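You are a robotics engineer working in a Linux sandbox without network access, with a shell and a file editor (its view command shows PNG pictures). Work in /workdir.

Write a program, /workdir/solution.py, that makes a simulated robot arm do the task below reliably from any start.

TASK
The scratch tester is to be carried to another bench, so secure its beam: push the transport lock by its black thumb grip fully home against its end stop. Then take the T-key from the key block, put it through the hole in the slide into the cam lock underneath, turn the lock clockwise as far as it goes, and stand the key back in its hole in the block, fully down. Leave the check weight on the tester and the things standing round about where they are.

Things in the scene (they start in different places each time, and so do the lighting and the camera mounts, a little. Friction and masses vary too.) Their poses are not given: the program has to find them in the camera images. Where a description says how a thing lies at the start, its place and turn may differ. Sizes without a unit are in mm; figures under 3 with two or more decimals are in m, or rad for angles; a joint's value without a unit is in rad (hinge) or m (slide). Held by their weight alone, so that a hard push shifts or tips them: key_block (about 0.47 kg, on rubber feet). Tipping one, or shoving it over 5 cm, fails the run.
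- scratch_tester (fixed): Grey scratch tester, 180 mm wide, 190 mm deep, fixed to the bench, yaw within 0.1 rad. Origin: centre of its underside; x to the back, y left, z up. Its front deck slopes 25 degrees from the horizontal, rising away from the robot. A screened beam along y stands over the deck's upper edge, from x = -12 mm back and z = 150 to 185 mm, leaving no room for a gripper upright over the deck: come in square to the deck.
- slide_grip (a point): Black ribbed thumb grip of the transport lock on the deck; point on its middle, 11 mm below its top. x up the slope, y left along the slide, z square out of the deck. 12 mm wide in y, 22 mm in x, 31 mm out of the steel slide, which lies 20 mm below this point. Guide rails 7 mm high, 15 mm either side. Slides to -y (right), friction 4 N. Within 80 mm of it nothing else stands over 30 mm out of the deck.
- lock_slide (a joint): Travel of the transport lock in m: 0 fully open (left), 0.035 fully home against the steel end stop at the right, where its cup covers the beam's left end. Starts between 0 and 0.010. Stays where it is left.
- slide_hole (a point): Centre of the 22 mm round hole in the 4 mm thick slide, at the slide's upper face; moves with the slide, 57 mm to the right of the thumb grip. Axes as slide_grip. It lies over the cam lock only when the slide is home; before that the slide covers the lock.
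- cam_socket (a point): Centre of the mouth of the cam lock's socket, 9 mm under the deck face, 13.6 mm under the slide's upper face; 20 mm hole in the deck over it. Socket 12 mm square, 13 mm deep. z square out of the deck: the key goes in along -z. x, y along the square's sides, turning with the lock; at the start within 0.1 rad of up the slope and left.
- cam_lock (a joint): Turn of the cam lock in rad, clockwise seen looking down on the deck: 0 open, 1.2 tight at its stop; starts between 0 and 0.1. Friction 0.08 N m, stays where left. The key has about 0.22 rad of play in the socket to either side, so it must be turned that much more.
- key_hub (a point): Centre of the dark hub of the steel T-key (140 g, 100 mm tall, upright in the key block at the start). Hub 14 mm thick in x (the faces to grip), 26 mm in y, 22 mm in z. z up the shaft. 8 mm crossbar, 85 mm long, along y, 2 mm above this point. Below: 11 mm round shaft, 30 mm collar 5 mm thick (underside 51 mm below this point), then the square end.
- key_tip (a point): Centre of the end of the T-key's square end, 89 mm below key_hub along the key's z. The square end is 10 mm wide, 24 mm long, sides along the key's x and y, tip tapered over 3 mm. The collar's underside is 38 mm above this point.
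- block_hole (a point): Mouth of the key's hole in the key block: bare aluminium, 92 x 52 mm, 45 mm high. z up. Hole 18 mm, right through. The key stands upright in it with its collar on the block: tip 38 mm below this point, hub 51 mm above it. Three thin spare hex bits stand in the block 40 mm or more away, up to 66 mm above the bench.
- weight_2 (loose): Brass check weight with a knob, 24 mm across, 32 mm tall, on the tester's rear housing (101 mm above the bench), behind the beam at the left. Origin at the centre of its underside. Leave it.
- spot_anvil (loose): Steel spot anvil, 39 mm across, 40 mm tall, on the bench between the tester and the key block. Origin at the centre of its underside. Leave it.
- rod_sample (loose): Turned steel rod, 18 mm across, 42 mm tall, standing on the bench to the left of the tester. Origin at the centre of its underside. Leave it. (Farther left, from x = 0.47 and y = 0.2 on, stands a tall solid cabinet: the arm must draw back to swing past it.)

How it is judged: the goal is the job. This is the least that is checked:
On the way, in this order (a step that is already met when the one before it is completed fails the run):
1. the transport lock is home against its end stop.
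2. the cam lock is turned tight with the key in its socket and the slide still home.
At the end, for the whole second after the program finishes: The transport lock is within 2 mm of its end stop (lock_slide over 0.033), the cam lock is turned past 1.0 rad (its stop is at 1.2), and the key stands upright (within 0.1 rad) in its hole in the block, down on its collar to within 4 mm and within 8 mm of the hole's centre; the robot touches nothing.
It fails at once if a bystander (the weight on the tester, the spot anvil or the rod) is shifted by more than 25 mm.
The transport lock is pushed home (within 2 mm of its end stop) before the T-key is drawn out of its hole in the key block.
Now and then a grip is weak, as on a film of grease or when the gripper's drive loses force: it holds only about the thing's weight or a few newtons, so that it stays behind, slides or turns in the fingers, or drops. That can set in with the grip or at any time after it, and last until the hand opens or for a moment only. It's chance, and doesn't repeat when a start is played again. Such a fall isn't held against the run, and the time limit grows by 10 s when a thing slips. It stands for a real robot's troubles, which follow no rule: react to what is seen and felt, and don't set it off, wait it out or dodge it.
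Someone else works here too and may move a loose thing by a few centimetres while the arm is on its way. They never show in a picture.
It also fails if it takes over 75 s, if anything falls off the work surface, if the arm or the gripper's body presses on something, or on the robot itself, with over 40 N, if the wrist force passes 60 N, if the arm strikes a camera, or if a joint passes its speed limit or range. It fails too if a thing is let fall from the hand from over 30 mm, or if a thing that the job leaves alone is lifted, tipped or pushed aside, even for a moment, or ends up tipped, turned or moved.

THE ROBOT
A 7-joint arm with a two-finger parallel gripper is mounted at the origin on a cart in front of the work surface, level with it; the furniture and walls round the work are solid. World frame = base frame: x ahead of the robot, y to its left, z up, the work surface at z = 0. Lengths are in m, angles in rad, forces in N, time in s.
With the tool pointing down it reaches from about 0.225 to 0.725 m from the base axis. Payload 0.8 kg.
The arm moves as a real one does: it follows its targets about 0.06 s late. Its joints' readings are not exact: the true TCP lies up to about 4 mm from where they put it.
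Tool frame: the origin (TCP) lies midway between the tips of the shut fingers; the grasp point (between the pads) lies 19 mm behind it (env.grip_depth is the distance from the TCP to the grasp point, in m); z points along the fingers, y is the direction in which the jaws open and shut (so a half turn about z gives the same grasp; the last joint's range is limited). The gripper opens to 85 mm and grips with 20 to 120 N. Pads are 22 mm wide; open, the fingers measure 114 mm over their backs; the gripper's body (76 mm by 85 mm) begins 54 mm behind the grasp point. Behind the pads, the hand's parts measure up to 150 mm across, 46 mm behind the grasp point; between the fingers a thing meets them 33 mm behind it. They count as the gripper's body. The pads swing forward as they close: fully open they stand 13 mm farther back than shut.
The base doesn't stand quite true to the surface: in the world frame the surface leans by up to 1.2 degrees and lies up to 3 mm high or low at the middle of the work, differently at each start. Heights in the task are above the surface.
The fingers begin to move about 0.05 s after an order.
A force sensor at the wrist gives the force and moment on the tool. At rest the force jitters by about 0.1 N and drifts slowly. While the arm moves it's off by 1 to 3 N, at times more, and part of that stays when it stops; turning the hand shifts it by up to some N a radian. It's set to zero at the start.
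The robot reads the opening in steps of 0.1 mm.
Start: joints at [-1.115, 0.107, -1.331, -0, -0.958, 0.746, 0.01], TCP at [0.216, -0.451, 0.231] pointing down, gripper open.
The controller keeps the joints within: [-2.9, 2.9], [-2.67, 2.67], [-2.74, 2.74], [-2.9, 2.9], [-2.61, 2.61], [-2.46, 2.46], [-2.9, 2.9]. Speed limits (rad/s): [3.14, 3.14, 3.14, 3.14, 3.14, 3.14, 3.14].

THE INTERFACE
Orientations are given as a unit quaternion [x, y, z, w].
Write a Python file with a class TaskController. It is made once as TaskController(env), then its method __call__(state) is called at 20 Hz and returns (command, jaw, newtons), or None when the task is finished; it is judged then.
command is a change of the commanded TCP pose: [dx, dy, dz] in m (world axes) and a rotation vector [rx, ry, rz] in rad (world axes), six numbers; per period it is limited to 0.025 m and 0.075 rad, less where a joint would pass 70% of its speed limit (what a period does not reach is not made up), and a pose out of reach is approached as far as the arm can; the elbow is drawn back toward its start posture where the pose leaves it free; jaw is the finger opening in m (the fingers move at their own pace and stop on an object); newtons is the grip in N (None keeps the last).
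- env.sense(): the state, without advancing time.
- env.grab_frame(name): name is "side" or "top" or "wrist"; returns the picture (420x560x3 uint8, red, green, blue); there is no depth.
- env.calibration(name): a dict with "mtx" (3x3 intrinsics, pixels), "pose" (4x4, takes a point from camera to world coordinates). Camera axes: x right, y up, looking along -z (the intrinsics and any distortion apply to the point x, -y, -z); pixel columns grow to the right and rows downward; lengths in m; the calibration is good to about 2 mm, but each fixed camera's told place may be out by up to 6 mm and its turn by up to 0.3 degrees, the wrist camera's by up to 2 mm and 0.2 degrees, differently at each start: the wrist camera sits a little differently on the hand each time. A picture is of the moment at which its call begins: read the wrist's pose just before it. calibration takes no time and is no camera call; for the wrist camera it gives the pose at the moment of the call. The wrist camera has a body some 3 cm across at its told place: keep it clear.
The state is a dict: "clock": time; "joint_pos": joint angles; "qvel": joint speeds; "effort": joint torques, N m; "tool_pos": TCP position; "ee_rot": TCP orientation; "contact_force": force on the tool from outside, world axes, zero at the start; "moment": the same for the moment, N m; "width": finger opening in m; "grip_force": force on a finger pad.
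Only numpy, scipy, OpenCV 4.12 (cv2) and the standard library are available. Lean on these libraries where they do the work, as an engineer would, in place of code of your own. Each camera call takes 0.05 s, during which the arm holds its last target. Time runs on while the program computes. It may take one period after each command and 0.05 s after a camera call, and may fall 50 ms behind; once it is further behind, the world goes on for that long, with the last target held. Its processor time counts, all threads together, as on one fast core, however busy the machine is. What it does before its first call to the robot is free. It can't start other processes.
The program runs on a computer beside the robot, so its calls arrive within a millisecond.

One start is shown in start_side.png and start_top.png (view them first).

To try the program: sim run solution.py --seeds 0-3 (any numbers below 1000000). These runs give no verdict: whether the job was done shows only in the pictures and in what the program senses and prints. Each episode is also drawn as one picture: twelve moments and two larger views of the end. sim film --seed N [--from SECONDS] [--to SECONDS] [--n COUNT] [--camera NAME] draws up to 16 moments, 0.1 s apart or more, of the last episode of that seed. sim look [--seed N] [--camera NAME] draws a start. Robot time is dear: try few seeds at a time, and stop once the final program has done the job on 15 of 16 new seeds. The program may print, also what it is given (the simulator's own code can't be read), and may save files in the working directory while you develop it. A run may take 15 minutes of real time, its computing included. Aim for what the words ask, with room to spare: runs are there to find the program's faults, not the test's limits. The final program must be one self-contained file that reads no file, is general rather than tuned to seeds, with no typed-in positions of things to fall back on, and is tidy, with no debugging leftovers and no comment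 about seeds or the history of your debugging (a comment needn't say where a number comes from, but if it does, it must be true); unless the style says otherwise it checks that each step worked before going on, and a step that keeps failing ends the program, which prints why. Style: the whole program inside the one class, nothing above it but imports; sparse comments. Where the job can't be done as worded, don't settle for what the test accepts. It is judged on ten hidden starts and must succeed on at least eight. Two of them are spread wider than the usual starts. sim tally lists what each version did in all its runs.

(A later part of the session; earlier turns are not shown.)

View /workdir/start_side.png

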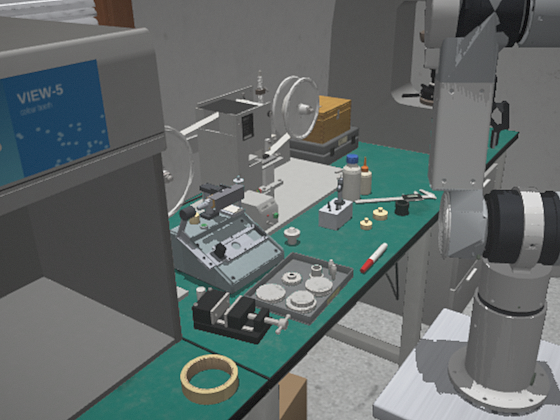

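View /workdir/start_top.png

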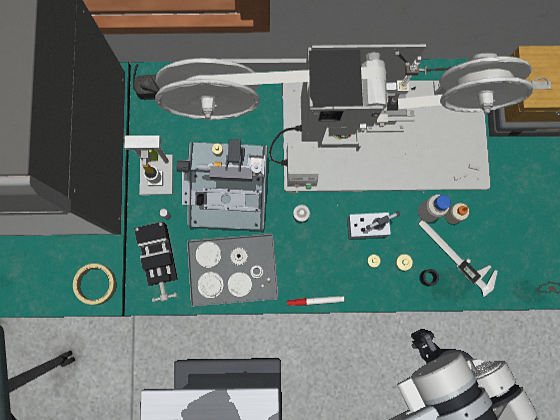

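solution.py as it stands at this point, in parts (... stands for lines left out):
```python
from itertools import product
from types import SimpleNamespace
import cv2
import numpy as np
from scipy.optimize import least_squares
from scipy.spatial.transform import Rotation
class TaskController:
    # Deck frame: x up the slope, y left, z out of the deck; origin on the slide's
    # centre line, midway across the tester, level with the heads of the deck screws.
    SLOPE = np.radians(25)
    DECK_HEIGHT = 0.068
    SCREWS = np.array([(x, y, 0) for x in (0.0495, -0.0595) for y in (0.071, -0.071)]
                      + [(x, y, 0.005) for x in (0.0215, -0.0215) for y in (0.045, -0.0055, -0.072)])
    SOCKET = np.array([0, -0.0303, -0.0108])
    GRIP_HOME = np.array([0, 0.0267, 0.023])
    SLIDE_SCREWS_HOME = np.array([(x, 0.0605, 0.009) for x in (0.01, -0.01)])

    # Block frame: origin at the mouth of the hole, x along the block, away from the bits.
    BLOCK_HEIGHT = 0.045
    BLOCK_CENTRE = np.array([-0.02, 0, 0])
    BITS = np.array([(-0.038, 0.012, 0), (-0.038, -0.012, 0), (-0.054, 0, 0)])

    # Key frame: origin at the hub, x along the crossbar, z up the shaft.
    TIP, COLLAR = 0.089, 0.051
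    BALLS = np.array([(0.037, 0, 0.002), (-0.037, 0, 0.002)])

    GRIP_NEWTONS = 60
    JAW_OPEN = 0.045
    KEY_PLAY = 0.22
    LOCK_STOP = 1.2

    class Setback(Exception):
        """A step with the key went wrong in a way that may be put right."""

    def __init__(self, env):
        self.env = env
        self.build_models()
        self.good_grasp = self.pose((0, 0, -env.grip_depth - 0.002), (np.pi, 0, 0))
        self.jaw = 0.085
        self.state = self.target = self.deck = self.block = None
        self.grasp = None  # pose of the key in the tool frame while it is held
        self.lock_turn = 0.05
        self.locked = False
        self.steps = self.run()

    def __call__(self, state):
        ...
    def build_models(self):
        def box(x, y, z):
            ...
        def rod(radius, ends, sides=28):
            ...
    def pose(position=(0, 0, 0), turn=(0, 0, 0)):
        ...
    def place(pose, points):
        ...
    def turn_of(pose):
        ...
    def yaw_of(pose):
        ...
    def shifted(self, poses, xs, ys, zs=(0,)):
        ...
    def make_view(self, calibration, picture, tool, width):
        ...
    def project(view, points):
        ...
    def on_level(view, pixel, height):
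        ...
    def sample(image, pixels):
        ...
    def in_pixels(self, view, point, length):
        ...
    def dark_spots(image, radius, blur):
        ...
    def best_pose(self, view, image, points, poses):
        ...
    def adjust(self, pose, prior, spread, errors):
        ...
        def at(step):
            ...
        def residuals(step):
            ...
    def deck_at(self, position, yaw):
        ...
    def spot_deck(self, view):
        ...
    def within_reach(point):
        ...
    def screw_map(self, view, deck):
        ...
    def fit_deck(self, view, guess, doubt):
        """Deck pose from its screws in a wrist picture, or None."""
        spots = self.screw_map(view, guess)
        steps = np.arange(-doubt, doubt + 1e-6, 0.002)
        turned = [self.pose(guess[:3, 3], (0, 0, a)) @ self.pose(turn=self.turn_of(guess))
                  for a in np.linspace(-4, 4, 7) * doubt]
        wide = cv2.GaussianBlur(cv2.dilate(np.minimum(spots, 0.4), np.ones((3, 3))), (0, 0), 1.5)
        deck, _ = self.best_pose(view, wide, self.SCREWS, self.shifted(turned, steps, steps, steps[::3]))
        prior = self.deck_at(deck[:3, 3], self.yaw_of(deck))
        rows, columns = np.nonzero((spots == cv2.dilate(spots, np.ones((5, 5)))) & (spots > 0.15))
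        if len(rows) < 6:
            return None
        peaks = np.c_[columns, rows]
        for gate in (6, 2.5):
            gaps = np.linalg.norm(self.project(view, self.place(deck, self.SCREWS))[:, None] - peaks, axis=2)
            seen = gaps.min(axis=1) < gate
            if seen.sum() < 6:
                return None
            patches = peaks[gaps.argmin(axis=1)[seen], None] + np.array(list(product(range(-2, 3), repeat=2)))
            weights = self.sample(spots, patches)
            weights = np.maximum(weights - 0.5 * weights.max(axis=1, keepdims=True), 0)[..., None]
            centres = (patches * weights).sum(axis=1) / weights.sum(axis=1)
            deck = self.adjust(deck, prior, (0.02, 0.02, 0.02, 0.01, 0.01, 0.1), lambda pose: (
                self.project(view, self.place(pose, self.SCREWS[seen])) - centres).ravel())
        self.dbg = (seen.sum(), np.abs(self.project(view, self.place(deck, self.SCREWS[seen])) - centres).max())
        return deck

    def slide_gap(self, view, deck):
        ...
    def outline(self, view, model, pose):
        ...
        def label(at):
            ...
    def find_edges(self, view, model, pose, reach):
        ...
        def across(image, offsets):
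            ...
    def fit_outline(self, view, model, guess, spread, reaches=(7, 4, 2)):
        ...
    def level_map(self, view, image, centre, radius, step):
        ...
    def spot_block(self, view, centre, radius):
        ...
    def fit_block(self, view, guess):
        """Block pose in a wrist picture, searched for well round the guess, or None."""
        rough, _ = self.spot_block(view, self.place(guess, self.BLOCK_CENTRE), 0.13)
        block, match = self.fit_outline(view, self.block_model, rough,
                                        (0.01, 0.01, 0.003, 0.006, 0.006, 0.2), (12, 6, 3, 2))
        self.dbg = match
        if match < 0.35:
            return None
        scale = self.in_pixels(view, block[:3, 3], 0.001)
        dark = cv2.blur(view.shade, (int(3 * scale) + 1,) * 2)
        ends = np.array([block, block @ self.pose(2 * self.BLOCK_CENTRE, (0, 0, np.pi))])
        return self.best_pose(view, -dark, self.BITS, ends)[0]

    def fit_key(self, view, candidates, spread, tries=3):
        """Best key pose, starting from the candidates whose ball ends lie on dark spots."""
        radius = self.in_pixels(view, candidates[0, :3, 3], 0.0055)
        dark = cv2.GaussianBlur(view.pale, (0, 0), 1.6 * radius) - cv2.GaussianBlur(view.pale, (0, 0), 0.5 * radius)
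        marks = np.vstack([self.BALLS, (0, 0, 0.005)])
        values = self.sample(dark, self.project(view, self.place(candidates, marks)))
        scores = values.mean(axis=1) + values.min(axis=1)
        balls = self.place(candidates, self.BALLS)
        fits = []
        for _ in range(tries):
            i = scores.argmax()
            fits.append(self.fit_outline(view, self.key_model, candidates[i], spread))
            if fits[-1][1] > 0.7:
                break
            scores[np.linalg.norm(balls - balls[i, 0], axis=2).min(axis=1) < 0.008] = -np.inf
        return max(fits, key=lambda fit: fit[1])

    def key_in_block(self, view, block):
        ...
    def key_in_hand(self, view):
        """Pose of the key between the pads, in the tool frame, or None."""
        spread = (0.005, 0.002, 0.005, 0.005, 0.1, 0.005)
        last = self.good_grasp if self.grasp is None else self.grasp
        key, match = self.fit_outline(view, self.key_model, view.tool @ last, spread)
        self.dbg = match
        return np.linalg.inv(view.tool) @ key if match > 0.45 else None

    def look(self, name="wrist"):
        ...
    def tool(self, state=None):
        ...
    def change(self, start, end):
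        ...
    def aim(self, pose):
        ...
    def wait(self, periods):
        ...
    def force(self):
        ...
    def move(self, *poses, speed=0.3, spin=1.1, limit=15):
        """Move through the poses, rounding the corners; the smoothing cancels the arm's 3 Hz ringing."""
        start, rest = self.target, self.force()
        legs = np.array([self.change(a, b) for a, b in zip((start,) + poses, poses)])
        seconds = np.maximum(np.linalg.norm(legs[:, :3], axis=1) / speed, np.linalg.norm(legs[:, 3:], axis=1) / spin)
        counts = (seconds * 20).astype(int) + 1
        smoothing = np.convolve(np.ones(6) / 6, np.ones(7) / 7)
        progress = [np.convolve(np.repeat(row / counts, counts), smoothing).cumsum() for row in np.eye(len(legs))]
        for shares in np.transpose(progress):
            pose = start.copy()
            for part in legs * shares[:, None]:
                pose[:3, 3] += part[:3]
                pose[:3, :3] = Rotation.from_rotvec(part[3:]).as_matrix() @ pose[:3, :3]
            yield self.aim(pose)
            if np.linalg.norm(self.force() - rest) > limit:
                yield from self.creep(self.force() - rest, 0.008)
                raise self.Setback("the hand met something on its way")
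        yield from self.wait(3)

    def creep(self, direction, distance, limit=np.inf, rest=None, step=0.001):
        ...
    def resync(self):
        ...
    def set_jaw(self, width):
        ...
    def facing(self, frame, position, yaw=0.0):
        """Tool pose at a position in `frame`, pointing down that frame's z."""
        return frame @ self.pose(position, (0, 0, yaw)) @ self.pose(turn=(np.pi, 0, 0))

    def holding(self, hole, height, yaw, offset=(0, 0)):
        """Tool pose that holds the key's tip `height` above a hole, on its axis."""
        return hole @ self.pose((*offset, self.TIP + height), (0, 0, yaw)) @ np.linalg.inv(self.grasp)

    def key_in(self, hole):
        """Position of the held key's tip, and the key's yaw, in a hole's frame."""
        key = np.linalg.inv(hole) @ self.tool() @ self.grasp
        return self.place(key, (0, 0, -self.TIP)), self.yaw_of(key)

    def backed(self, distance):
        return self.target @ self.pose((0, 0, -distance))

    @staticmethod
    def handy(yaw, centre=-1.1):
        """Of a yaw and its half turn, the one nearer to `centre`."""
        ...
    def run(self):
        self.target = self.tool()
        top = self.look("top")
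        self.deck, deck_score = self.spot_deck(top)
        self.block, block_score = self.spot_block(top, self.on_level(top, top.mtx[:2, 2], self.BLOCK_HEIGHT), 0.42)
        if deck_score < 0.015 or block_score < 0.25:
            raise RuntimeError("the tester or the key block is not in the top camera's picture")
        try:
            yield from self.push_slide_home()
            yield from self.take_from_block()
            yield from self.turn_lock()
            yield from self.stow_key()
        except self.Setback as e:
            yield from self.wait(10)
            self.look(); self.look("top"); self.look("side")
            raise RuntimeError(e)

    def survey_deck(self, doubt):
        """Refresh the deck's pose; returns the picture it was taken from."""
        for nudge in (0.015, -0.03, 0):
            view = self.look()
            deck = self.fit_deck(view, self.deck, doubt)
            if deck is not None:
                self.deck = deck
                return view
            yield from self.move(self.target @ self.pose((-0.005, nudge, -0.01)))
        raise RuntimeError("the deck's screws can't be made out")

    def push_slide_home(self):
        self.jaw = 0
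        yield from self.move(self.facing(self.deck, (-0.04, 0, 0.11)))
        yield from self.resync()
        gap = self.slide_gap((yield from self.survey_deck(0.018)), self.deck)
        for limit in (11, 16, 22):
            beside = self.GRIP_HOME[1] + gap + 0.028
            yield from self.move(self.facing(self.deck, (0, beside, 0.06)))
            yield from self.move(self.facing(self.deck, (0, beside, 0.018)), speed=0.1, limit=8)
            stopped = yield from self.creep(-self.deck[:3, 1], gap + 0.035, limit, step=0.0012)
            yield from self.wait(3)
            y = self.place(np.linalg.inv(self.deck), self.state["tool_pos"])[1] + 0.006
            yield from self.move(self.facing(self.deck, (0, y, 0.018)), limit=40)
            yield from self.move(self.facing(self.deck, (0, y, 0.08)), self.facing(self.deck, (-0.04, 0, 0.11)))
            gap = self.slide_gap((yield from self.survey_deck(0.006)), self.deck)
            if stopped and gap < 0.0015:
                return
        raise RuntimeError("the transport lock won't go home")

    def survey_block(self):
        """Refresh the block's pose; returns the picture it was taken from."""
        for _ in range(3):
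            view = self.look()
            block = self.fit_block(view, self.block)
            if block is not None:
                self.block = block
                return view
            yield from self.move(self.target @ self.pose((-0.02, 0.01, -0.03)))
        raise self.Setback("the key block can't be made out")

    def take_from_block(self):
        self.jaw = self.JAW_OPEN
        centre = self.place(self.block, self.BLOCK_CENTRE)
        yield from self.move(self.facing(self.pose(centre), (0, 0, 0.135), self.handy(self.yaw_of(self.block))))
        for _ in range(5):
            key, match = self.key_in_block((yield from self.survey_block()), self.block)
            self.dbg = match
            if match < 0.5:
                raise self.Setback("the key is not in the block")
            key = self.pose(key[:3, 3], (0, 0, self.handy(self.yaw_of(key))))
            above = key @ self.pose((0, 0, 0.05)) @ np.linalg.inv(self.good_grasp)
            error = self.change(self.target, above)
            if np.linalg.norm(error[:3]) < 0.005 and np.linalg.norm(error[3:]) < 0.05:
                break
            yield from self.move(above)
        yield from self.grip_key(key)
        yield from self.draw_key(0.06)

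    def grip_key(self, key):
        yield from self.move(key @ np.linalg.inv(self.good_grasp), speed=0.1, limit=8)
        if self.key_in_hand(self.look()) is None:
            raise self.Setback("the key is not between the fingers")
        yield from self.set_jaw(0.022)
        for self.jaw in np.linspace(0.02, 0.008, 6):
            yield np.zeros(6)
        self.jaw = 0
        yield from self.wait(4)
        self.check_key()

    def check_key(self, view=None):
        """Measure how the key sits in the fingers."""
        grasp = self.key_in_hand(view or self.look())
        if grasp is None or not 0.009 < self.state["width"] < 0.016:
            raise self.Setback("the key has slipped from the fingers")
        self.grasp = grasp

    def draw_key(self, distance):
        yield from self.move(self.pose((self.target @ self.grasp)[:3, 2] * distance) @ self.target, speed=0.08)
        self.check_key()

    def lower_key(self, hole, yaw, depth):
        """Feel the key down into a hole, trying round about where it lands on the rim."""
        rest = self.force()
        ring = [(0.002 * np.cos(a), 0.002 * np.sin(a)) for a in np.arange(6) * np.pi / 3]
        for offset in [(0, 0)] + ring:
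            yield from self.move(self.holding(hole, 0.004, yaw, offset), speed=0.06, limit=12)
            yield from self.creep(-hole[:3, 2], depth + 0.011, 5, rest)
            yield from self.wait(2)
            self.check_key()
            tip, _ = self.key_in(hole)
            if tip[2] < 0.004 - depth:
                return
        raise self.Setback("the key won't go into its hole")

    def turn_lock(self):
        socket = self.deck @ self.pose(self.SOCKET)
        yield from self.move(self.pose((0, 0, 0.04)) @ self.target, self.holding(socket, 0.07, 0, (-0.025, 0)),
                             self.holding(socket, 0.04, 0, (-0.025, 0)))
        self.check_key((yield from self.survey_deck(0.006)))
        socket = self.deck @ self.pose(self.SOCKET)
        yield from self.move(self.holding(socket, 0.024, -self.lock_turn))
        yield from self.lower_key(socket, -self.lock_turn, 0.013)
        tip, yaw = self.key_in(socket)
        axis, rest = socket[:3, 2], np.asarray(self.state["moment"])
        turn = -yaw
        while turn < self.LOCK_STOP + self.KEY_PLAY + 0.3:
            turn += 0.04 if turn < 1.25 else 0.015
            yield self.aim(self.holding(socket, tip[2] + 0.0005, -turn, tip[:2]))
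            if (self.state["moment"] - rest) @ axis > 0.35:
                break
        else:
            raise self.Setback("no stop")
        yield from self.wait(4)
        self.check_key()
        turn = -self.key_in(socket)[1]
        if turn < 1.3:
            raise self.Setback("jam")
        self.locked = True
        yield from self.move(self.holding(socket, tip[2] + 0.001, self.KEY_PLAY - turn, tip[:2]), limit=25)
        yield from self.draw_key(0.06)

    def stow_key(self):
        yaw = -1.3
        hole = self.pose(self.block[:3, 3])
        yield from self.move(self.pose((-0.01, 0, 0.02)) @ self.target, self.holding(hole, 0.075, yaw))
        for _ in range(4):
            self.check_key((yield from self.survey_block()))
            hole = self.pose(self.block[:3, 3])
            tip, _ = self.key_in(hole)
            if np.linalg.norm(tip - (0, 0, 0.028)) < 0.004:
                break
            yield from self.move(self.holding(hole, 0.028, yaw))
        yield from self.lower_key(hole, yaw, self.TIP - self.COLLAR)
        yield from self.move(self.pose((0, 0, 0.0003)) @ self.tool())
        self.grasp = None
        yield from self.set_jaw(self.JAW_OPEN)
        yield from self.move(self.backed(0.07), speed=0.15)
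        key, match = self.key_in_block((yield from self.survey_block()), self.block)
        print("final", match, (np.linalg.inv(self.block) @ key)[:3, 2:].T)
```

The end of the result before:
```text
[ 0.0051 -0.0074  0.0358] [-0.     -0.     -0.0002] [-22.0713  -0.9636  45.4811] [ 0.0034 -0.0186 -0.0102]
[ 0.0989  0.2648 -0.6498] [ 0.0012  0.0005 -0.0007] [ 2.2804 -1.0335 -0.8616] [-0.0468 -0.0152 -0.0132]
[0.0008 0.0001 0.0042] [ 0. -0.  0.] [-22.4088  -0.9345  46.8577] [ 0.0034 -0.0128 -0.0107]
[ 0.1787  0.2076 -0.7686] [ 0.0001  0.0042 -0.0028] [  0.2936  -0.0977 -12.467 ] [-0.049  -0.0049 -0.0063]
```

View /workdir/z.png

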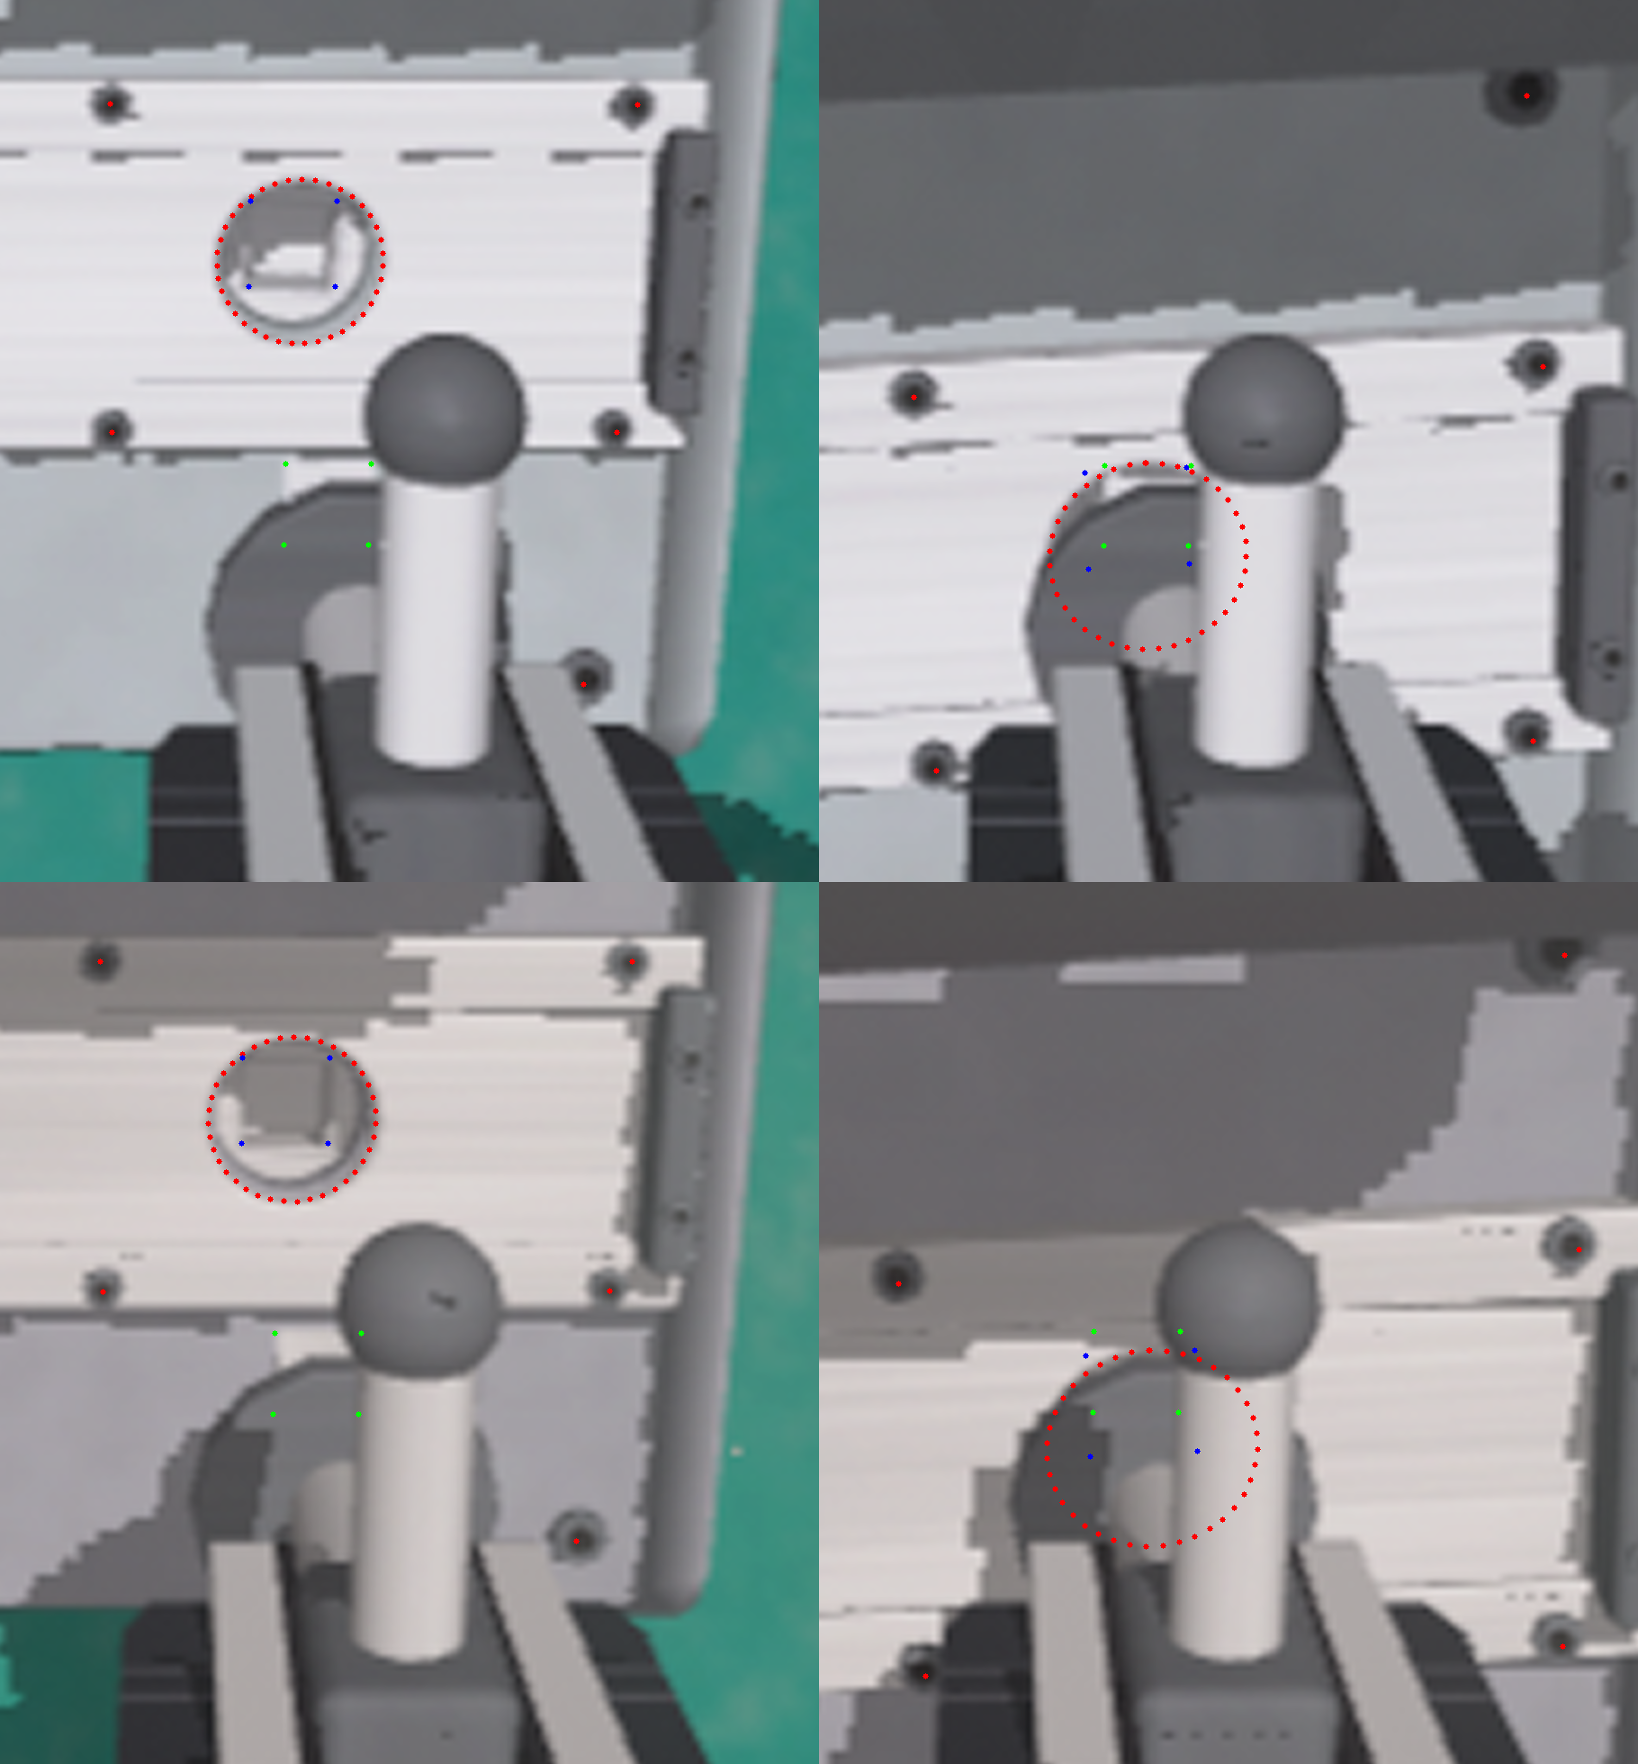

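```bash
cd /workdir; python3 - <<'E'
s=open('solution.py').read()
s=s.replace("SOCKET = np.array([0, -0.0303, -0.0108])","SOCKET = np.array([0, -0.0303, -0.015])\n    SOCKET_DEPTH = 0.013").replace("GRIP_HOME = np.array([0, 0.0267, 0.023])","GRIP_HOME = np.array([0, 0.0267, 0.0186])")
s=s.replace("        self.dbg = (seen.sum(), np.abs(self.project(view, self.place(deck, self.SCREWS[seen])) - centres).max())\n","").replace("        self.dbg = match\n        if match < 0.35","        if match < 0.35")
s=s.replace("-env.grip_depth - 0.002","-env.grip_depth - 0.001")
s=s.replace('''        self.lock_turn = 0.05
''','''        self.slipped = False
        self.holder = "block"  # the hole the key stands in, if any
        self.lock_turn = 0.05
''')
a=s.index("    def fit_key(");b=s.index("    def look(")
s=s[:a]+'''    def fit_key(self, view, candidates, spread, balls=2, tries=4):
        """Best key pose and its match, starting from the candidates whose dark parts lie on dark spots."""
        radius = self.in_pixels(view, candidates[0, :3, 3], 0.0055)
        dark = cv2.GaussianBlur(view.pale, (0, 0), 1.6 * radius) - cv2.GaussianBlur(view.pale, (0, 0), 0.5 * radius)
        collar = [(0.011 * np.cos(a), 0.011 * np.sin(a), -0.048) for a in np.arange(8) * np.pi / 4]
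        marks = self.place(candidates, np.vstack([self.BALLS, (0, 0, 0.005), collar]))
        values = self.sample(dark, self.project(view, marks))
        scores = values[:, :balls].mean(axis=1) + values[:, :balls].min(axis=1) + values[:, 2:].mean(axis=1)
        fits = []
        for _ in range(tries):
            i = scores.argmax()
            fits.append(self.fit_outline(view, self.key_model, candidates[i], spread))
            if fits[-1][1] > 0.7:
                break
            scores[np.linalg.norm(marks - marks[i], axis=2).max(axis=1) < 0.006] = -np.inf
        return max(fits, key=lambda fit: fit[1])

    def key_in_block(self, view):
        turned = [self.block @ self.pose((0, 0, self.COLLAR), (0, 0, a)) for a in np.arange(0, np.pi, 0.06)]
        steps = np.linspace(-0.004, 0.004, 5)
        key, match = self.fit_key(view, self.shifted(turned, steps, steps), (0.005, 0.005, 0.003, 0.02, 0.02, 0.2))
        return key if match > 0.5 else None

    def key_in_socket(self, view):
        leans = np.linspace(-0.3, 0.3, 13)
        foot = self.socket() @ self.pose((0, 0, -0.011))
        candidates = np.array([foot @ self.pose(turn=(a, b, 0)) for a, b in product(leans, leans)])
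        spins = np.array([self.pose((0, 0, self.TIP), (0, 0, a - self.lock_turn)) for a in np.linspace(-0.5, 0.5, 15)])
        key, match = self.fit_key(view, (candidates[:, None] @ spins).reshape(-1, 4, 4),
                                  (0.005, 0.005, 0.004, 0.08, 0.08, 0.2), tries=6)
        return key if match > 0.5 else None

    def key_in_hand(self, view):
        """Pose of the key between the pads, in the tool frame, or None."""
        spread = (0.005, 0.002, 0.005, 0.005, 0.1, 0.005)
        last = self.good_grasp if self.grasp is None else self.grasp
        key, match = self.fit_outline(view, self.key_model, view.tool @ last, spread)
        if match < 0.6 and self.grasp is not None:
            turned = [self.pose(last[:3, 3], (0, a, 0)) @ self.pose(turn=(np.pi, 0, 0)) for a in np.arange(-0.8, 0.8, 0.05)]
            candidates = self.shifted(turned, np.linspace(-0.009, 0.009, 7), [0], np.arange(-0.015, 0.028, 0.003))
            key, match = max((key, match), self.fit_key(view, view.tool @ candidates, spread, balls=1, tries=8),
                             key=lambda fit: fit[1])
        return np.linalg.inv(view.tool) @ key if match > 0.45 else None

'''+s[b:]
s=s.replace('''        start, rest = self.target, self.force()
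''','''        start, ceiling = self.target, np.linalg.norm(self.force()) + limit
''').replace('''            if np.linalg.norm(self.force() - rest) > limit:
                yield from self.creep(self.force() - rest, 0.008)
''','''            if np.linalg.norm(self.force()) > ceiling:
                yield self.aim(self.tool())
''')
a=s.index("    def key_in(");b=s.index("    def backed(")
s=s[:a]+'''    def socket(self):
        return self.deck @ self.pose(self.SOCKET)

    def block_hole(self):
        return self.pose(self.block[:3, 3])

    def key_in(self, hole):
        """Position of the held key's tip, and the key's yaw, in a hole's frame."""
        key = np.linalg.inv(hole) @ self.tool() @ self.grasp
        return self.place(key, (0, 0, -self.TIP)), self.yaw_of(key)

'''+s[b:]
a=s.index("        try:\n            yield from self.push_slide_home()");b=s.index("    def survey_deck(")
s=s[:a]+'''        yield from self.persist("push the transport lock home", self.push_slide_home, 3)
        yield from self.persist("finish with the key", self.work_key, 7)
        print("Done: the slide is home, the cam lock is tight and the key is back in its block.")

    def persist(self, job, step, tries):
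        for attempt in range(tries):
            try:
                if attempt:
                    yield from self.recover()
                return (yield from step())
            except self.Setback as setback:
                print(f"Setback at {self.state['clock']:.1f} s: {setback}")
        raise RuntimeError(f"could not {job} in {tries} tries")

    def work_key(self):
        if self.grasp is not None and self.slipped:
            yield from self.stow_key()
        if self.grasp is None:
            key = yield from self.find_key()
            if self.locked and self.stands_home(key):
                return
            yield from self.grip_key(key)
        if self.holder == "block":
            yield from self.draw_key()
            if self.slipped:
                raise self.Setback("the grip is weak")
        if not self.locked:
            if self.holder is None:
                yield from self.insert_key()
            yield from self.turn_key()
        if self.holder == "socket":
            yield from self.draw_key()
        yield from self.stow_key()
        if not self.stands_home(self.key_in_block((yield from self.survey_block()))):
            raise self.Setback("the key does not stand fully down in the block")

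    def recover(self):
        """Get the hand clear; a key that stands in a hole is left there, to be gripped afresh."""
        yield from self.wait(4)
        if self.grasp is not None and self.state["width"] > 0.005:
            grasp = self.key_in_hand(self.look())
            self.grasp = self.grasp if grasp is None else grasp
            self.holder = None
            for name, hole, depth in (("socket", self.socket(), 0.009), ("block", self.block_hole(), 0.02)):
                tip, _ = self.key_in(hole)
                if np.linalg.norm(tip[:2]) < 0.005 and tip[2] < -depth:
                    self.holder = name
            if self.holder is None:
                yield from self.move(self.backed(0.04), speed=0.1)
                return
        if self.grasp is not None or self.jaw > 0:
            self.grasp = None
            yield from self.set_jaw(self.JAW_OPEN)
        yield from self.move(self.backed(0.06), speed=0.15)
        yield from self.resync()

'''+s[b:]
a=s.index("    def push_slide_home(")
s=s[:a]+'''    def push_slide_home(self):
        self.jaw = 0
        yield from self.move(self.facing(self.deck, (-0.04, 0, 0.11)))
        yield from self.resync()
        gap = self.slide_gap((yield from self.survey_deck(0.018)), self.deck)
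        beside = self.GRIP_HOME[1] + gap + 0.028
        yield from self.move(self.facing(self.deck, (0, beside, 0.055)))
        yield from self.move(self.facing(self.deck, (0, beside, 0.015)), speed=0.08, limit=8)
        stopped = yield from self.creep(-self.deck[:3, 1], gap + 0.035, 12, step=0.0012)
        yield from self.wait(3)
        beside = self.place(np.linalg.inv(self.deck), self.state["tool_pos"])[1] + 0.005
        yield from self.move(self.facing(self.deck, (0, beside, 0.015)))
        yield from self.move(self.facing(self.deck, (0, beside, 0.09)), self.facing(self.deck, (-0.04, 0, 0.11)))
        gap = self.slide_gap((yield from self.survey_deck(0.006)), self.deck)
        if not stopped or gap > 0.0015:
            raise self.Setback(f"the slide is not against its stop (gap seen: {gap * 1000:.1f} mm)")

    def survey_block(self):
        """Refresh the block's pose; returns the picture it was taken from."""
        for nudge in ((-0.02, 0.01, -0.03), (-0.02, -0.01, -0.04), None):
            view = self.look()
            block = self.fit_block(view, self.block)
            if block is not None:
                self.block = block
                return view
            if nudge:
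                yield from self.move(self.target @ self.pose(nudge))
        raise self.Setback("the key block can't be made out")

    def travel(self, goal):
        """Move to a goal, rising over the things on the bench if it is far."""
        if np.linalg.norm(goal[:2, 3] - self.target[:2, 3]) < 0.06:
            return (yield from self.move(goal))
        ends = [self.target.copy(), goal.copy()]
        for end in ends:
            end[2, 3] = max(end[2, 3], self.TRAVEL_HEIGHT)
        yield from self.move(*ends, goal)

    def find_key(self):
        """Find the key where it was left, and line the open hand up over it."""
        self.jaw = self.JAW_OPEN
        if self.holder == "socket":
            yield from self.travel(self.facing(self.socket(), (-0.015, 0, 0.14), -self.lock_turn))
        else:
            centre = self.pose(self.place(self.block, self.BLOCK_CENTRE))
            yield from self.travel(self.facing(centre, (0, 0, 0.135), self.handy(self.yaw_of(self.block))))
        for _ in range(5):
            if self.holder == "socket":
                key = self.key_in_socket(self.look())
            else:
                key = self.key_in_block((yield from self.survey_block()))
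            if key is None:
                self.look("top"); self.look("side")
                raise RuntimeError("the key is lost")
            if self.holder != "socket":
                self.holder = "block"
                key = key @ self.pose(turn=(0, 0, self.handy(self.yaw_of(key)) - self.yaw_of(key)))
            above = key @ self.pose((0, 0, 0.05)) @ np.linalg.inv(self.good_grasp)
            error = self.change(self.target, above)
            if np.linalg.norm(error[:3]) < 0.005 and np.linalg.norm(error[3:]) < 0.05:
                return key
            yield from self.move(above)
        raise self.Setback("the key is not seen twice in the same place")

    def stands_home(self, key):
        if key is None:
            return False
        seen = np.linalg.inv(self.block) @ key
        return np.linalg.norm(seen[:2, 3]) < 0.006 and seen[2, 3] < self.COLLAR + 0.003 and seen[2, 2] > np.cos(0.07)

    def grip_key(self, key):
        yield from self.move(key @ np.linalg.inv(self.good_grasp), speed=0.1, limit=8)
        grasp = self.key_in_hand(self.look())
        if grasp is None or np.linalg.norm(grasp[:3, 3] - self.good_grasp[:3, 3]) > 0.006:
            raise self.Setback("the key is not between the fingers")
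        yield from self.set_jaw(0.022)
        for width in (0.02, 0.018, 0.016, 0.014, 0.012, 0.01, 0, 0, 0, 0):
            self.jaw = width
            yield np.zeros(6)
        self.grasp = grasp
        self.check_key()
        self.slipped = self.state["grip_force"] < 0.6 * self.GRIP_NEWTONS
        if self.slipped:
            raise self.Setback("the grip is weak")

    def check_key(self, view=None):
        """Measure how the key sits in the fingers, and note whether it has crept."""
        grasp = self.key_in_hand(view or self.look()) if self.state["width"] > 0.005 else None
        if grasp is None:
            raise self.Setback("the key has slipped from the fingers")
        creep = self.change(self.grasp, grasp)
        self.slipped |= (abs(creep[2]) > 0.002 or abs(creep[4]) > 0.03
                         or self.state["grip_force"] < 0.6 * self.GRIP_NEWTONS)
        self.grasp = grasp

    def draw_key(self):
        axis = (self.socket() if self.holder == "socket" else self.block)[:3, 2]
        yield from self.move(self.pose(axis * 0.055) @ self.target, speed=0.08, limit=10)
        self.check_key()
        self.holder = None

    def lower_key(self, hole, yaw, depth, offset=(0, 0)):
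        """Feel the key down into a hole; returns a picture taken where it stopped."""
        yield from self.move(self.holding(hole, 0.004, yaw, offset), speed=0.06, limit=8)
        yield from self.creep(-hole[:3, 2], depth + 0.011, 4)
        yield from self.wait(2)
        view = self.look()
        self.check_key(view)
        return view

    def insert_key(self):
        yield from self.travel(self.holding(self.socket(), 0.045, 0, (-0.025, 0)))
        self.check_key((yield from self.survey_deck(0.006)))
        error = self.change(self.good_grasp, self.grasp)
        if abs(error[2]) > 0.009 or abs(error[4]) > 0.15:
            self.slipped = True
            raise self.Setback("the key has shifted too far in the fingers")
        yield from self.move(self.holding(self.socket(), 0.026, -self.lock_turn))
        self.check_key()
        for offset in ((0, 0), (0, 0), (-0.0018, 0), (0.0018, 0), (0, 0.0018), (0, -0.0018)):
            yield from self.lower_key(self.socket(), -self.lock_turn, self.SOCKET_DEPTH, offset)
            if self.key_in(self.socket())[0][2] < 0.004 - self.SOCKET_DEPTH:
                self.holder = "socket"
                return
            yield from self.move(self.pose(self.deck[:3, 2] * 0.005) @ self.tool())
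            self.check_key()
        raise self.Setback("the key won't go into the socket")

    def turn_key(self):
        """Turn clockwise until the moment rises clear of the lock's friction."""
        socket = self.socket()
        tip, yaw = self.key_in(socket)
        height, turn, tight = tip[2] + 0.0007, -yaw, self.LOCK_STOP + self.KEY_PLAY
        yield from self.move(self.holding(socket, height, yaw))
        rest, width = self.state["moment"] @ socket[:3, 2], self.state["width"]
        friction, moments = 0.08, []
        while len(moments) < 2 or min(moments[-2:]) < friction + 0.045:
            turn += 0.04 if turn < self.LOCK_STOP else 0.015
            yield self.aim(self.holding(socket, height, -turn))
            moments.append(self.state["moment"] @ socket[:3, 2] - rest)
            reached = -self.key_in(socket)[1]
            if reached < self.LOCK_STOP:
                friction = max(0.06, np.median(moments[-9:]), moments[-1] - 0.04 if moments[-1] < 0.2 else 0)
            self.lock_turn = np.clip(reached - self.KEY_PLAY - 0.08, self.lock_turn, self.LOCK_STOP)
            if abs(self.state["width"] - width) > 0.002 or reached > tight + 0.35:
                yield from self.move(self.holding(socket, height, -self.lock_turn))
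                raise self.Setback("the key does not carry the lock to its stop")
        yield from self.wait(3)
        self.check_key()
        tip, yaw = self.key_in(socket)
        self.locked = -yaw > tight - 0.07 and tip[2] < -0.007
        if self.locked:
            self.lock_turn = self.LOCK_STOP
        yield from self.move(self.holding(socket, height, -self.lock_turn))
        if not self.locked:
            raise self.Setback("the key stopped short of the lock's end stop")

    def stow_key(self):
        yaw = self.handy(self.yaw_of(self.block))
        if self.key_in(self.block_hole())[0][2] > 0.04 or np.linalg.norm(self.key_in(self.block_hole())[0][:2]) > 0.02:
            yield from self.travel(self.holding(self.block_hole(), 0.06, yaw))
        for _ in range(5):
            self.check_key((yield from self.survey_block()))
            if np.linalg.norm(self.key_in(self.block_hole())[0] - (0, 0, 0.028)) < 0.005:
                break
            yield from self.move(self.holding(self.block_hole(), 0.028, yaw))
        depth = self.TIP - self.COLLAR
        view = yield from self.lower_key(self.block_hole(), yaw, depth)
        block = self.fit_block(view, self.block)
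        self.block = self.block if block is None else block
        tip, _ = self.key_in(self.block_hole())
        if np.linalg.norm(tip[:2]) > 0.006 or tip[2] > 0.004 - depth:
            raise self.Setback("the key won't go down into the block")
        yield self.aim(self.tool())
        yield from self.wait(4)
        self.grasp, self.holder = None, "block"
        yield from self.set_jaw(self.JAW_OPEN)
        yield from self.move(self.backed(0.06), speed=0.15)
'''
s=s.replace("    JAW_OPEN = 0.045\n","    JAW_OPEN = 0.05\n    TRAVEL_HEIGHT = 0.18\n")
open('solution.py','w').write(s)
E
cat solution.py devtail.py > dev.py; sim run dev.py --seeds 0-3
```

```text
seed 0: ran (50.31 s, 1.11 s of it while the program computed)
  peaks (forces smoothed over 0.04 s; joint_speed as a share of its limit): {'wrist_N': 13.45, 'joint_speed': 0.36}
  printed:
    3.1 #1 deck [607.2 -50.6  68.1] [-113.2 -437.5   -0.2]
    3.1 #1 gap 25.0
    9.4 #2 deck [607.  -50.7  68.1] [-111.6 -440.8    4.7]
    9.4 #2 gap 0.2
    11.4 #3 block [ 494.2 -370.8   44.6] [-1330.7     6.1    -0.3] 0.96
    11.4 #3 key [ 493.9 -371.6   92.8] [-1143.6    12.9     2.9] 0.99
    12.5 #4 block [ 494.1 -370.9   44.3] [-1322.2     1.8    -3.7] 0.95
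    12.5 #4 key [ 493.8 -371.6   93.4] [-1146.1    14.5    -0.3] 0.99
    13.8 #5 hand [-0.3 -0.6  0.2] [ 0.8  0.1 -1.9] 0.91 50.0 0
    14.6 #6 hand [ 0.1 -1.4  1. ] [-0.2  4.6  0.1] 0.73 13.2 59
    16.1 #7 hand [ 0.1 -1.4  0.9] [-0.3  5.5 -1.9] 0.7 13.2 59
    18.2 #8 deck [607.3 -50.9  68.7] [-113.  -442.7    4.8]
    18.2 #8 hand [-0.4 -1.3 -2.1] [-0.7 69.9  1.4] 0.72 13.0 65
    19.1 #9 hand [-0.4 -1.3 -2.2] [-1.1 70.8  1.6] 0.73 13.0 65
    21.3 #10 hand [-0.4 -1.4 -2.1] [ 1.  71.   1.2] 0.65 13.0 67
    21.3 #10 tip [ -0.2  -0.1 -13.3] -0.048
    25.0 #11 hand [-0.4 -1.4 -2.1] [ 3.1 76.1 -3.6] 0.69 13.0 66
    25.0 #11 tip [ -1.    3.  -13.1] -1.605
    27.6 #12 hand [-0.4 -1.4 -2.1] [ 1.1 64.9 -1.5] 0.74 13.0 65
    27.6 #12 tip [ 98.  290.2  48.2] -1.35
    29.5 #13 block [ 494.7 -370.7   46.1] [-1333.3     0.4    -1.4] 0.71
    29.5 #13 hand [-0.4 -1.4 -2.3] [ 0.1 66.3 -3.9] 0.71 13.0 65
    29.5 #13 tip [-0.4  0.1 57. ] -1.323
    30.4 #14 block [ 494.5 -370.9   46.4] [-1332.      0.8    -0.4] 0.87
    30.4 #14 hand [-0.5 -1.4 -2.4] [-0.2 68.  -5. ] 0.74 13.0 65
    30.4 #14 tip [ 0.6 -0.2 28. ] -1.322
    34.1 #15 hand [-0.5 -1.4 -2.5] [-0.5 70.8 -1.3] 0.73 13.0 67
    34.1 #15 block [ 532.4 -361.    41.9] [239.9  -0.7   3.7] 0.42
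    34.1 #15 tip [-36.3 -10.3 -36.8] -1.322
    Setback at 34.1 s: the key won't go down into the block
    34.5 #16 hand [-0.6 -1.4 -2.5] [-0.3 70.8 -0.2] 0.73 13.0 67
    34.5 #16 tip [ -94.4 -300.7   -9.2] -1.242
    37.8 #17 block [ 496.2 -372.8   48.9] [-1320.5     1.9    -0.4] 0.72
    37.8 #17 hand [-0.5 -1.4 -2.4] [ 1.7 61.9 -0.8] 0.72 13.0 65
    37.8 #17 tip [36.8 12.6 53.3] 0.243
    38.8 #18 block [ 495.2 -372.8   45.5] [-1327.3     1.4    -2.9] 0.86
    38.8 #18 hand [-0.4 -1.3 -2.3] [ 1.6 64.3  0.6] 0.72 13.0 65
    38.8 #18 tip [ 1.8 -0.  31.9] 0.24
    42.6 #19 hand [-0.4 -1.3 -2.3] [-0.2 71.6  1.6] 0.73 13.0 67
    42.6 #19 block [ 494.8 -372.9   44.1] [-1327.8     4.9     2. ] 0.89
    42.6 #19 tip [  1.   -0.7 -38.8] 0.238
    46.6 #20 block [ 494.3 -370.9   45. ] [-1330.1     5.4     0.2] 0.93
    46.6 #20 key [ 496.  -372.2   94.1] [242.5  -1.8  19.8] 0.98
    48.8 #21 block [ 494.9 -372.8   44.3] [-1327.8     5.8    -1.9] 0.9
    48.8 #21 key [ 496.6 -374.4   93.8] [242.    4.8  11.9] 0.99
    Done: the slide is home, the cam lock is tight and the key is back in its block.
    d/r2244405.pkl end 48.8
seed 1: ran (38.37 s, 0.77 s of it while the program computed)
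  peaks (forces smoothed over 0.04 s; joint_speed as a share of its limit): {'wrist_N': 13.8, 'joint_speed': 0.32}
  printed:
    3.1 #1 deck [601.5 -37.4  62.9] [  79.5 -433.7   -4. ]
    3.1 #1 gap 32.0
    9.7 #2 deck [601.5 -37.4  63.3] [  78.4 -436.4    0.5]
    9.7 #2 gap 0.2
    12.1 #3 block [ 527.4 -297.3   43.8] [-1379.4     4.1    -2.1] 0.96
    12.1 #3 key [ 528.2 -297.4   94.7] [1605.7   -4.8   15.7] 0.89
    13.2 #4 block [ 527.6 -297.2   43.7] [-1380.8     0.5    -5.6] 0.96
    13.2 #4 key [ 528.5 -297.4   94.4] [1603.3   -5.3   19.3] 0.83
    14.5 #5 hand [-0.3 -0.6 -0.6] [ 1.2 -0.9 -2.8] 0.77 50.0 0
    15.3 #6 hand [-0.   0.6  0. ] [ 0.   2.6 -1.1] 0.76 13.1 59
    16.8 #7 hand [0.  0.7 0.1] [ 1.3 -0.2 -0.1] 0.74 13.1 59
    19.4 #8 deck [601.7 -37.7  63.8] [  78.3 -438.9   -0.3]
    19.4 #8 hand [-0.   0.7  0.1] [0.5 3.  1. ] 0.74 13.1 58
    20.3 #9 hand [-0.   0.7  0.2] [0.5 2.1 0.5] 0.72 13.1 58
    22.5 #10 hand [-0.   0.7  0.2] [0.4 2.7 1. ] 0.68 13.1 60
    22.5 #10 tip [ -0.1   0.1 -12.8] -0.05
    26.2 #11 hand [0.1 0.6 0.3] [ 4.5 -5.5  1.5] 0.64 13.1 58
    26.2 #11 tip [  0.7  -0.4 -12.5] -1.609
    28.8 #12 hand [-0.   0.6  0.1] [0.7 2.4 0.5] 0.68 13.1 59
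    28.8 #12 tip [ 63.7 229.4  44. ] -1.154
    30.5 #13 block [ 527.6 -297.4   45.1] [-1380.3    -0.7    -2.6] 0.73
    30.5 #13 hand [-0.1  0.7 -0.1] [-0.1  1.5  4.3] 0.72 13.1 59
    30.5 #13 tip [ 0.6 -0.1 57.6] -1.382
    31.4 #14 block [ 527.6 -297.4   45. ] [-1379.8    -0.2    -2.3] 0.84
    31.4 #14 hand [-0.   0.7  0.1] [0.8 1.1 3.9] 0.68 13.1 59
    31.4 #14 tip [ 0.6 -0.2 28.6] -1.38
    35.1 #15 hand [0.  0.6 0.2] [0.3 6.4 0.3] 0.75 13.1 60
    35.1 #15 block [ 527.5 -297.5   45.6] [185.1   4.7  -0.3] 0.46
    35.1 #15 tip [  0.6   0.1 -39.8] -1.381
    36.9 #16 block [ 527.5 -297.2   44. ] [-1380.1     0.7    -6.4] 0.96
    36.9 #16 key [ 529.6 -298.2   94.3] [1756.9   -8.1   18.3] 0.95
    Done: the slide is home, the cam lock is tight and the key is back in its block.
    d/r2244320.pkl end 36.9
seed 2: ran (38.33 s, 0.78 s of it while the program computed)
  peaks (forces smoothed over 0.04 s; joint_speed as a share of its limit): {'wrist_N': 14.55, 'joint_speed': 0.26}
  printed:
    3.2 #1 deck [596.9 -35.7  64.6] [-101.  -442.3    4.7]
    3.2 #1 gap 28.2
    9.5 #2 deck [596.8 -35.8  64.6] [-100.9 -442.3    4.3]
    9.5 #2 gap 0.2
    11.8 #3 block [ 457.9 -380.1   40.5] [-1534.2     9.2    -2.5] 0.95
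    11.8 #3 key [ 457.5 -380.2   87.7] [1548.4   -3.3   -0.4] 0.85
    12.9 #4 block [ 458.1 -379.9   40.1] [-1534.3     3.8    -3.3] 0.97
    12.9 #4 key [ 458.  -380.8   89.6] [1549.3   -6.8    4.7] 0.87
    14.2 #5 hand [-0.6 -0.6 -0.9] [-0.   4.6 -1. ] 0.87 50.0 0
    15.0 #6 hand [-0.1 -1.  -0.3] [-1.9 14.4 -0.5] 0.74 13.1 59
    16.5 #7 hand [-0.3 -1.  -0.4] [-1.9 14.5 -3.1] 0.72 13.1 59
    19.0 #8 deck [597.2 -35.9  64.7] [ -99.7 -441.6    3.3]
    19.0 #8 hand [-0.1 -0.9 -0. ] [-3.3 15.3 -0.9] 0.69 13.1 59
    19.9 #9 hand [ 0.  -0.9  0.2] [-3.5 15.6 -1.1] 0.68 13.1 59
    22.0 #10 hand [ 0.1 -0.9  0.3] [-0.3 11.4 -2.5] 0.69 13.2 60
    22.0 #10 tip [  0.5  -0.3 -12.2] -0.046
    25.8 #11 hand [-0.1 -1.  -0.2] [-0.3 22.  -3.7] 0.72 13.1 59
    25.8 #11 tip [ -0.3   3.7 -12.4] -1.609
    28.3 #12 hand [-0.2 -1.  -0.3] [-1.9 14.2 -1.8] 0.76 13.1 59
    28.3 #12 tip [123.8 314.4  49.2] -1.336
    30.4 #13 block [ 458.1 -379.9   41.3] [-1535.3    -0.9    -0.6] 0.7
    30.4 #13 hand [-0.2 -1.  -0.3] [-2.7 14.   0.8] 0.68 13.1 59
    30.4 #13 tip [ 0.8 -0.  58.4] -1.535
    31.4 #14 block [ 458.2 -380.    41.9] [-1532.4     0.3    -1.7] 0.83
    31.4 #14 hand [-0.2 -1.  -0.4] [-1.9 14.9 -2.9] 0.76 13.1 59
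    31.4 #14 tip [ 0.3 -0.1 27.7] -1.533
    35.1 #15 hand [-0.1 -1.  -0.3] [-1.8 16.7 -1.7] 0.74 13.2 60
    35.1 #15 block [ 458.2 -379.7   39.6] [-1531.4    -0.1     0.3] 0.91
    35.1 #15 tip [  1.4  -1.  -39.1] -1.534
    36.9 #16 block [ 458.1 -380.2   40.2] [-1534.1     5.8    -1.7] 0.91
    36.9 #16 key [ 459.8 -382.1   89.6] [-1542.8     6.     -3.2] 0.9
    Done: the slide is home, the cam lock is tight and the key is back in its block.
    d/r2244328.pkl end 36.9
seed 3: ran (38.16 s, 0.76 s of it while the program computed)
  peaks (forces smoothed over 0.04 s; joint_speed as a share of its limit): {'wrist_N': 14.51, 'joint_speed': 0.29}
  printed:
    3.1 #1 deck [593.9 -32.5  64.4] [   2.8 -445.1   -0.6]
    3.1 #1 gap 26.8
    9.4 #2 deck [594.  -32.6  64. ] [   1.9 -445.1   -0.8]
    9.4 #2 gap 0.2
    11.9 #3 block [ 508.4 -380.4   39.5] [-1668.9     2.8     4.1] 0.95
    11.9 #3 key [ 507.3 -380.8   88.9] [-1478.5     8.2    18.2] 1.0
    13.0 #4 block [ 508.5 -380.7   39.6] [-1666.8     1.9    11.1] 0.94
    13.0 #4 key [ 507.3 -380.8   88.9] [-1479.5     8.9    17.4] 1.0
    14.4 #5 hand [ 0.  -0.6  0.2] [ 0.2 -0.  -2.8] 0.89 50.0 0
    15.2 #6 hand [ 0.4 -0.8  0.8] [-0.   3.9 -0.1] 0.74 13.2 59
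    16.6 #7 hand [ 0.4 -0.8  0.8] [-0.7  4.1  0.5] 0.74 13.2 58
    19.1 #8 deck [594.4 -32.7  64. ] [   3.9 -444.6   -1.9]
    19.1 #8 hand [ 0.6 -0.7  1.2] [-1.9  1.8  9.5] 0.66 13.2 58
    20.0 #9 hand [ 0.5 -0.7  1. ] [-0.8  3.1  9.2] 0.73 13.2 58
    22.1 #10 hand [ 0.6 -0.8  1.1] [0.8 5.  5.7] 0.73 13.2 60
    22.1 #10 tip [ -0.2  -0.2 -12.1] -0.048
    25.9 #11 hand [ 0.5 -0.9  1. ] [ 1.9 11.   4.4] 0.64 13.2 58
    25.9 #11 tip [ -0.6   1.5 -11.7] -1.626
    28.5 #12 hand [ 0.5 -0.9  1.1] [0.5 3.4 1.2] 0.65 13.2 59
    28.5 #12 tip [ 73.5 316.9  49.9] -1.234
    30.5 #13 block [ 508.6 -380.3   39.5] [-1667.4    -0.2     3.7] 0.71
    30.5 #13 hand [ 0.4 -0.8  0.8] [-1.5  4.2  1.7] 0.69 13.2 59
    30.5 #13 tip [ 0.4 -0.3 59.1] -1.669
    31.4 #14 block [ 508.4 -380.4   39.6] [-1668.      1.3     3.7] 0.86
    31.4 #14 hand [ 0.4 -0.8  0.8] [-1.1  4.   0.1] 0.72 13.2 59
    31.4 #14 tip [ 0.6  0.  28.3] -1.666
    34.9 #15 hand [ 0.4 -0.8  0.8] [-1.   4.5  0. ] 0.74 13.2 59
    34.9 #15 block None 0.12
    34.9 #15 tip [  0.9  -0.4 -38.6] -1.666
    36.7 #16 block [ 508.5 -380.5   39.5] [-1668.7     1.2     8. ] 0.95
    36.7 #16 key [ 508.7 -381.5   89.2] [-1672.3    13.     15.5] 0.95
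    Done: the slide is home, the cam lock is tight and the key is back in its block.
    d/r2244318.pkl end 36.7
seed 0 drawn, picture: /workdir/pics/film_9_0.png
seed 1 drawn, picture: /workdir/pics/film_9_1.png
seed 2 drawn, picture: /workdir/pics/film_9_2.png
seed 3 drawn, picture: /workdir/pics/film_9_3.png
4 run
```

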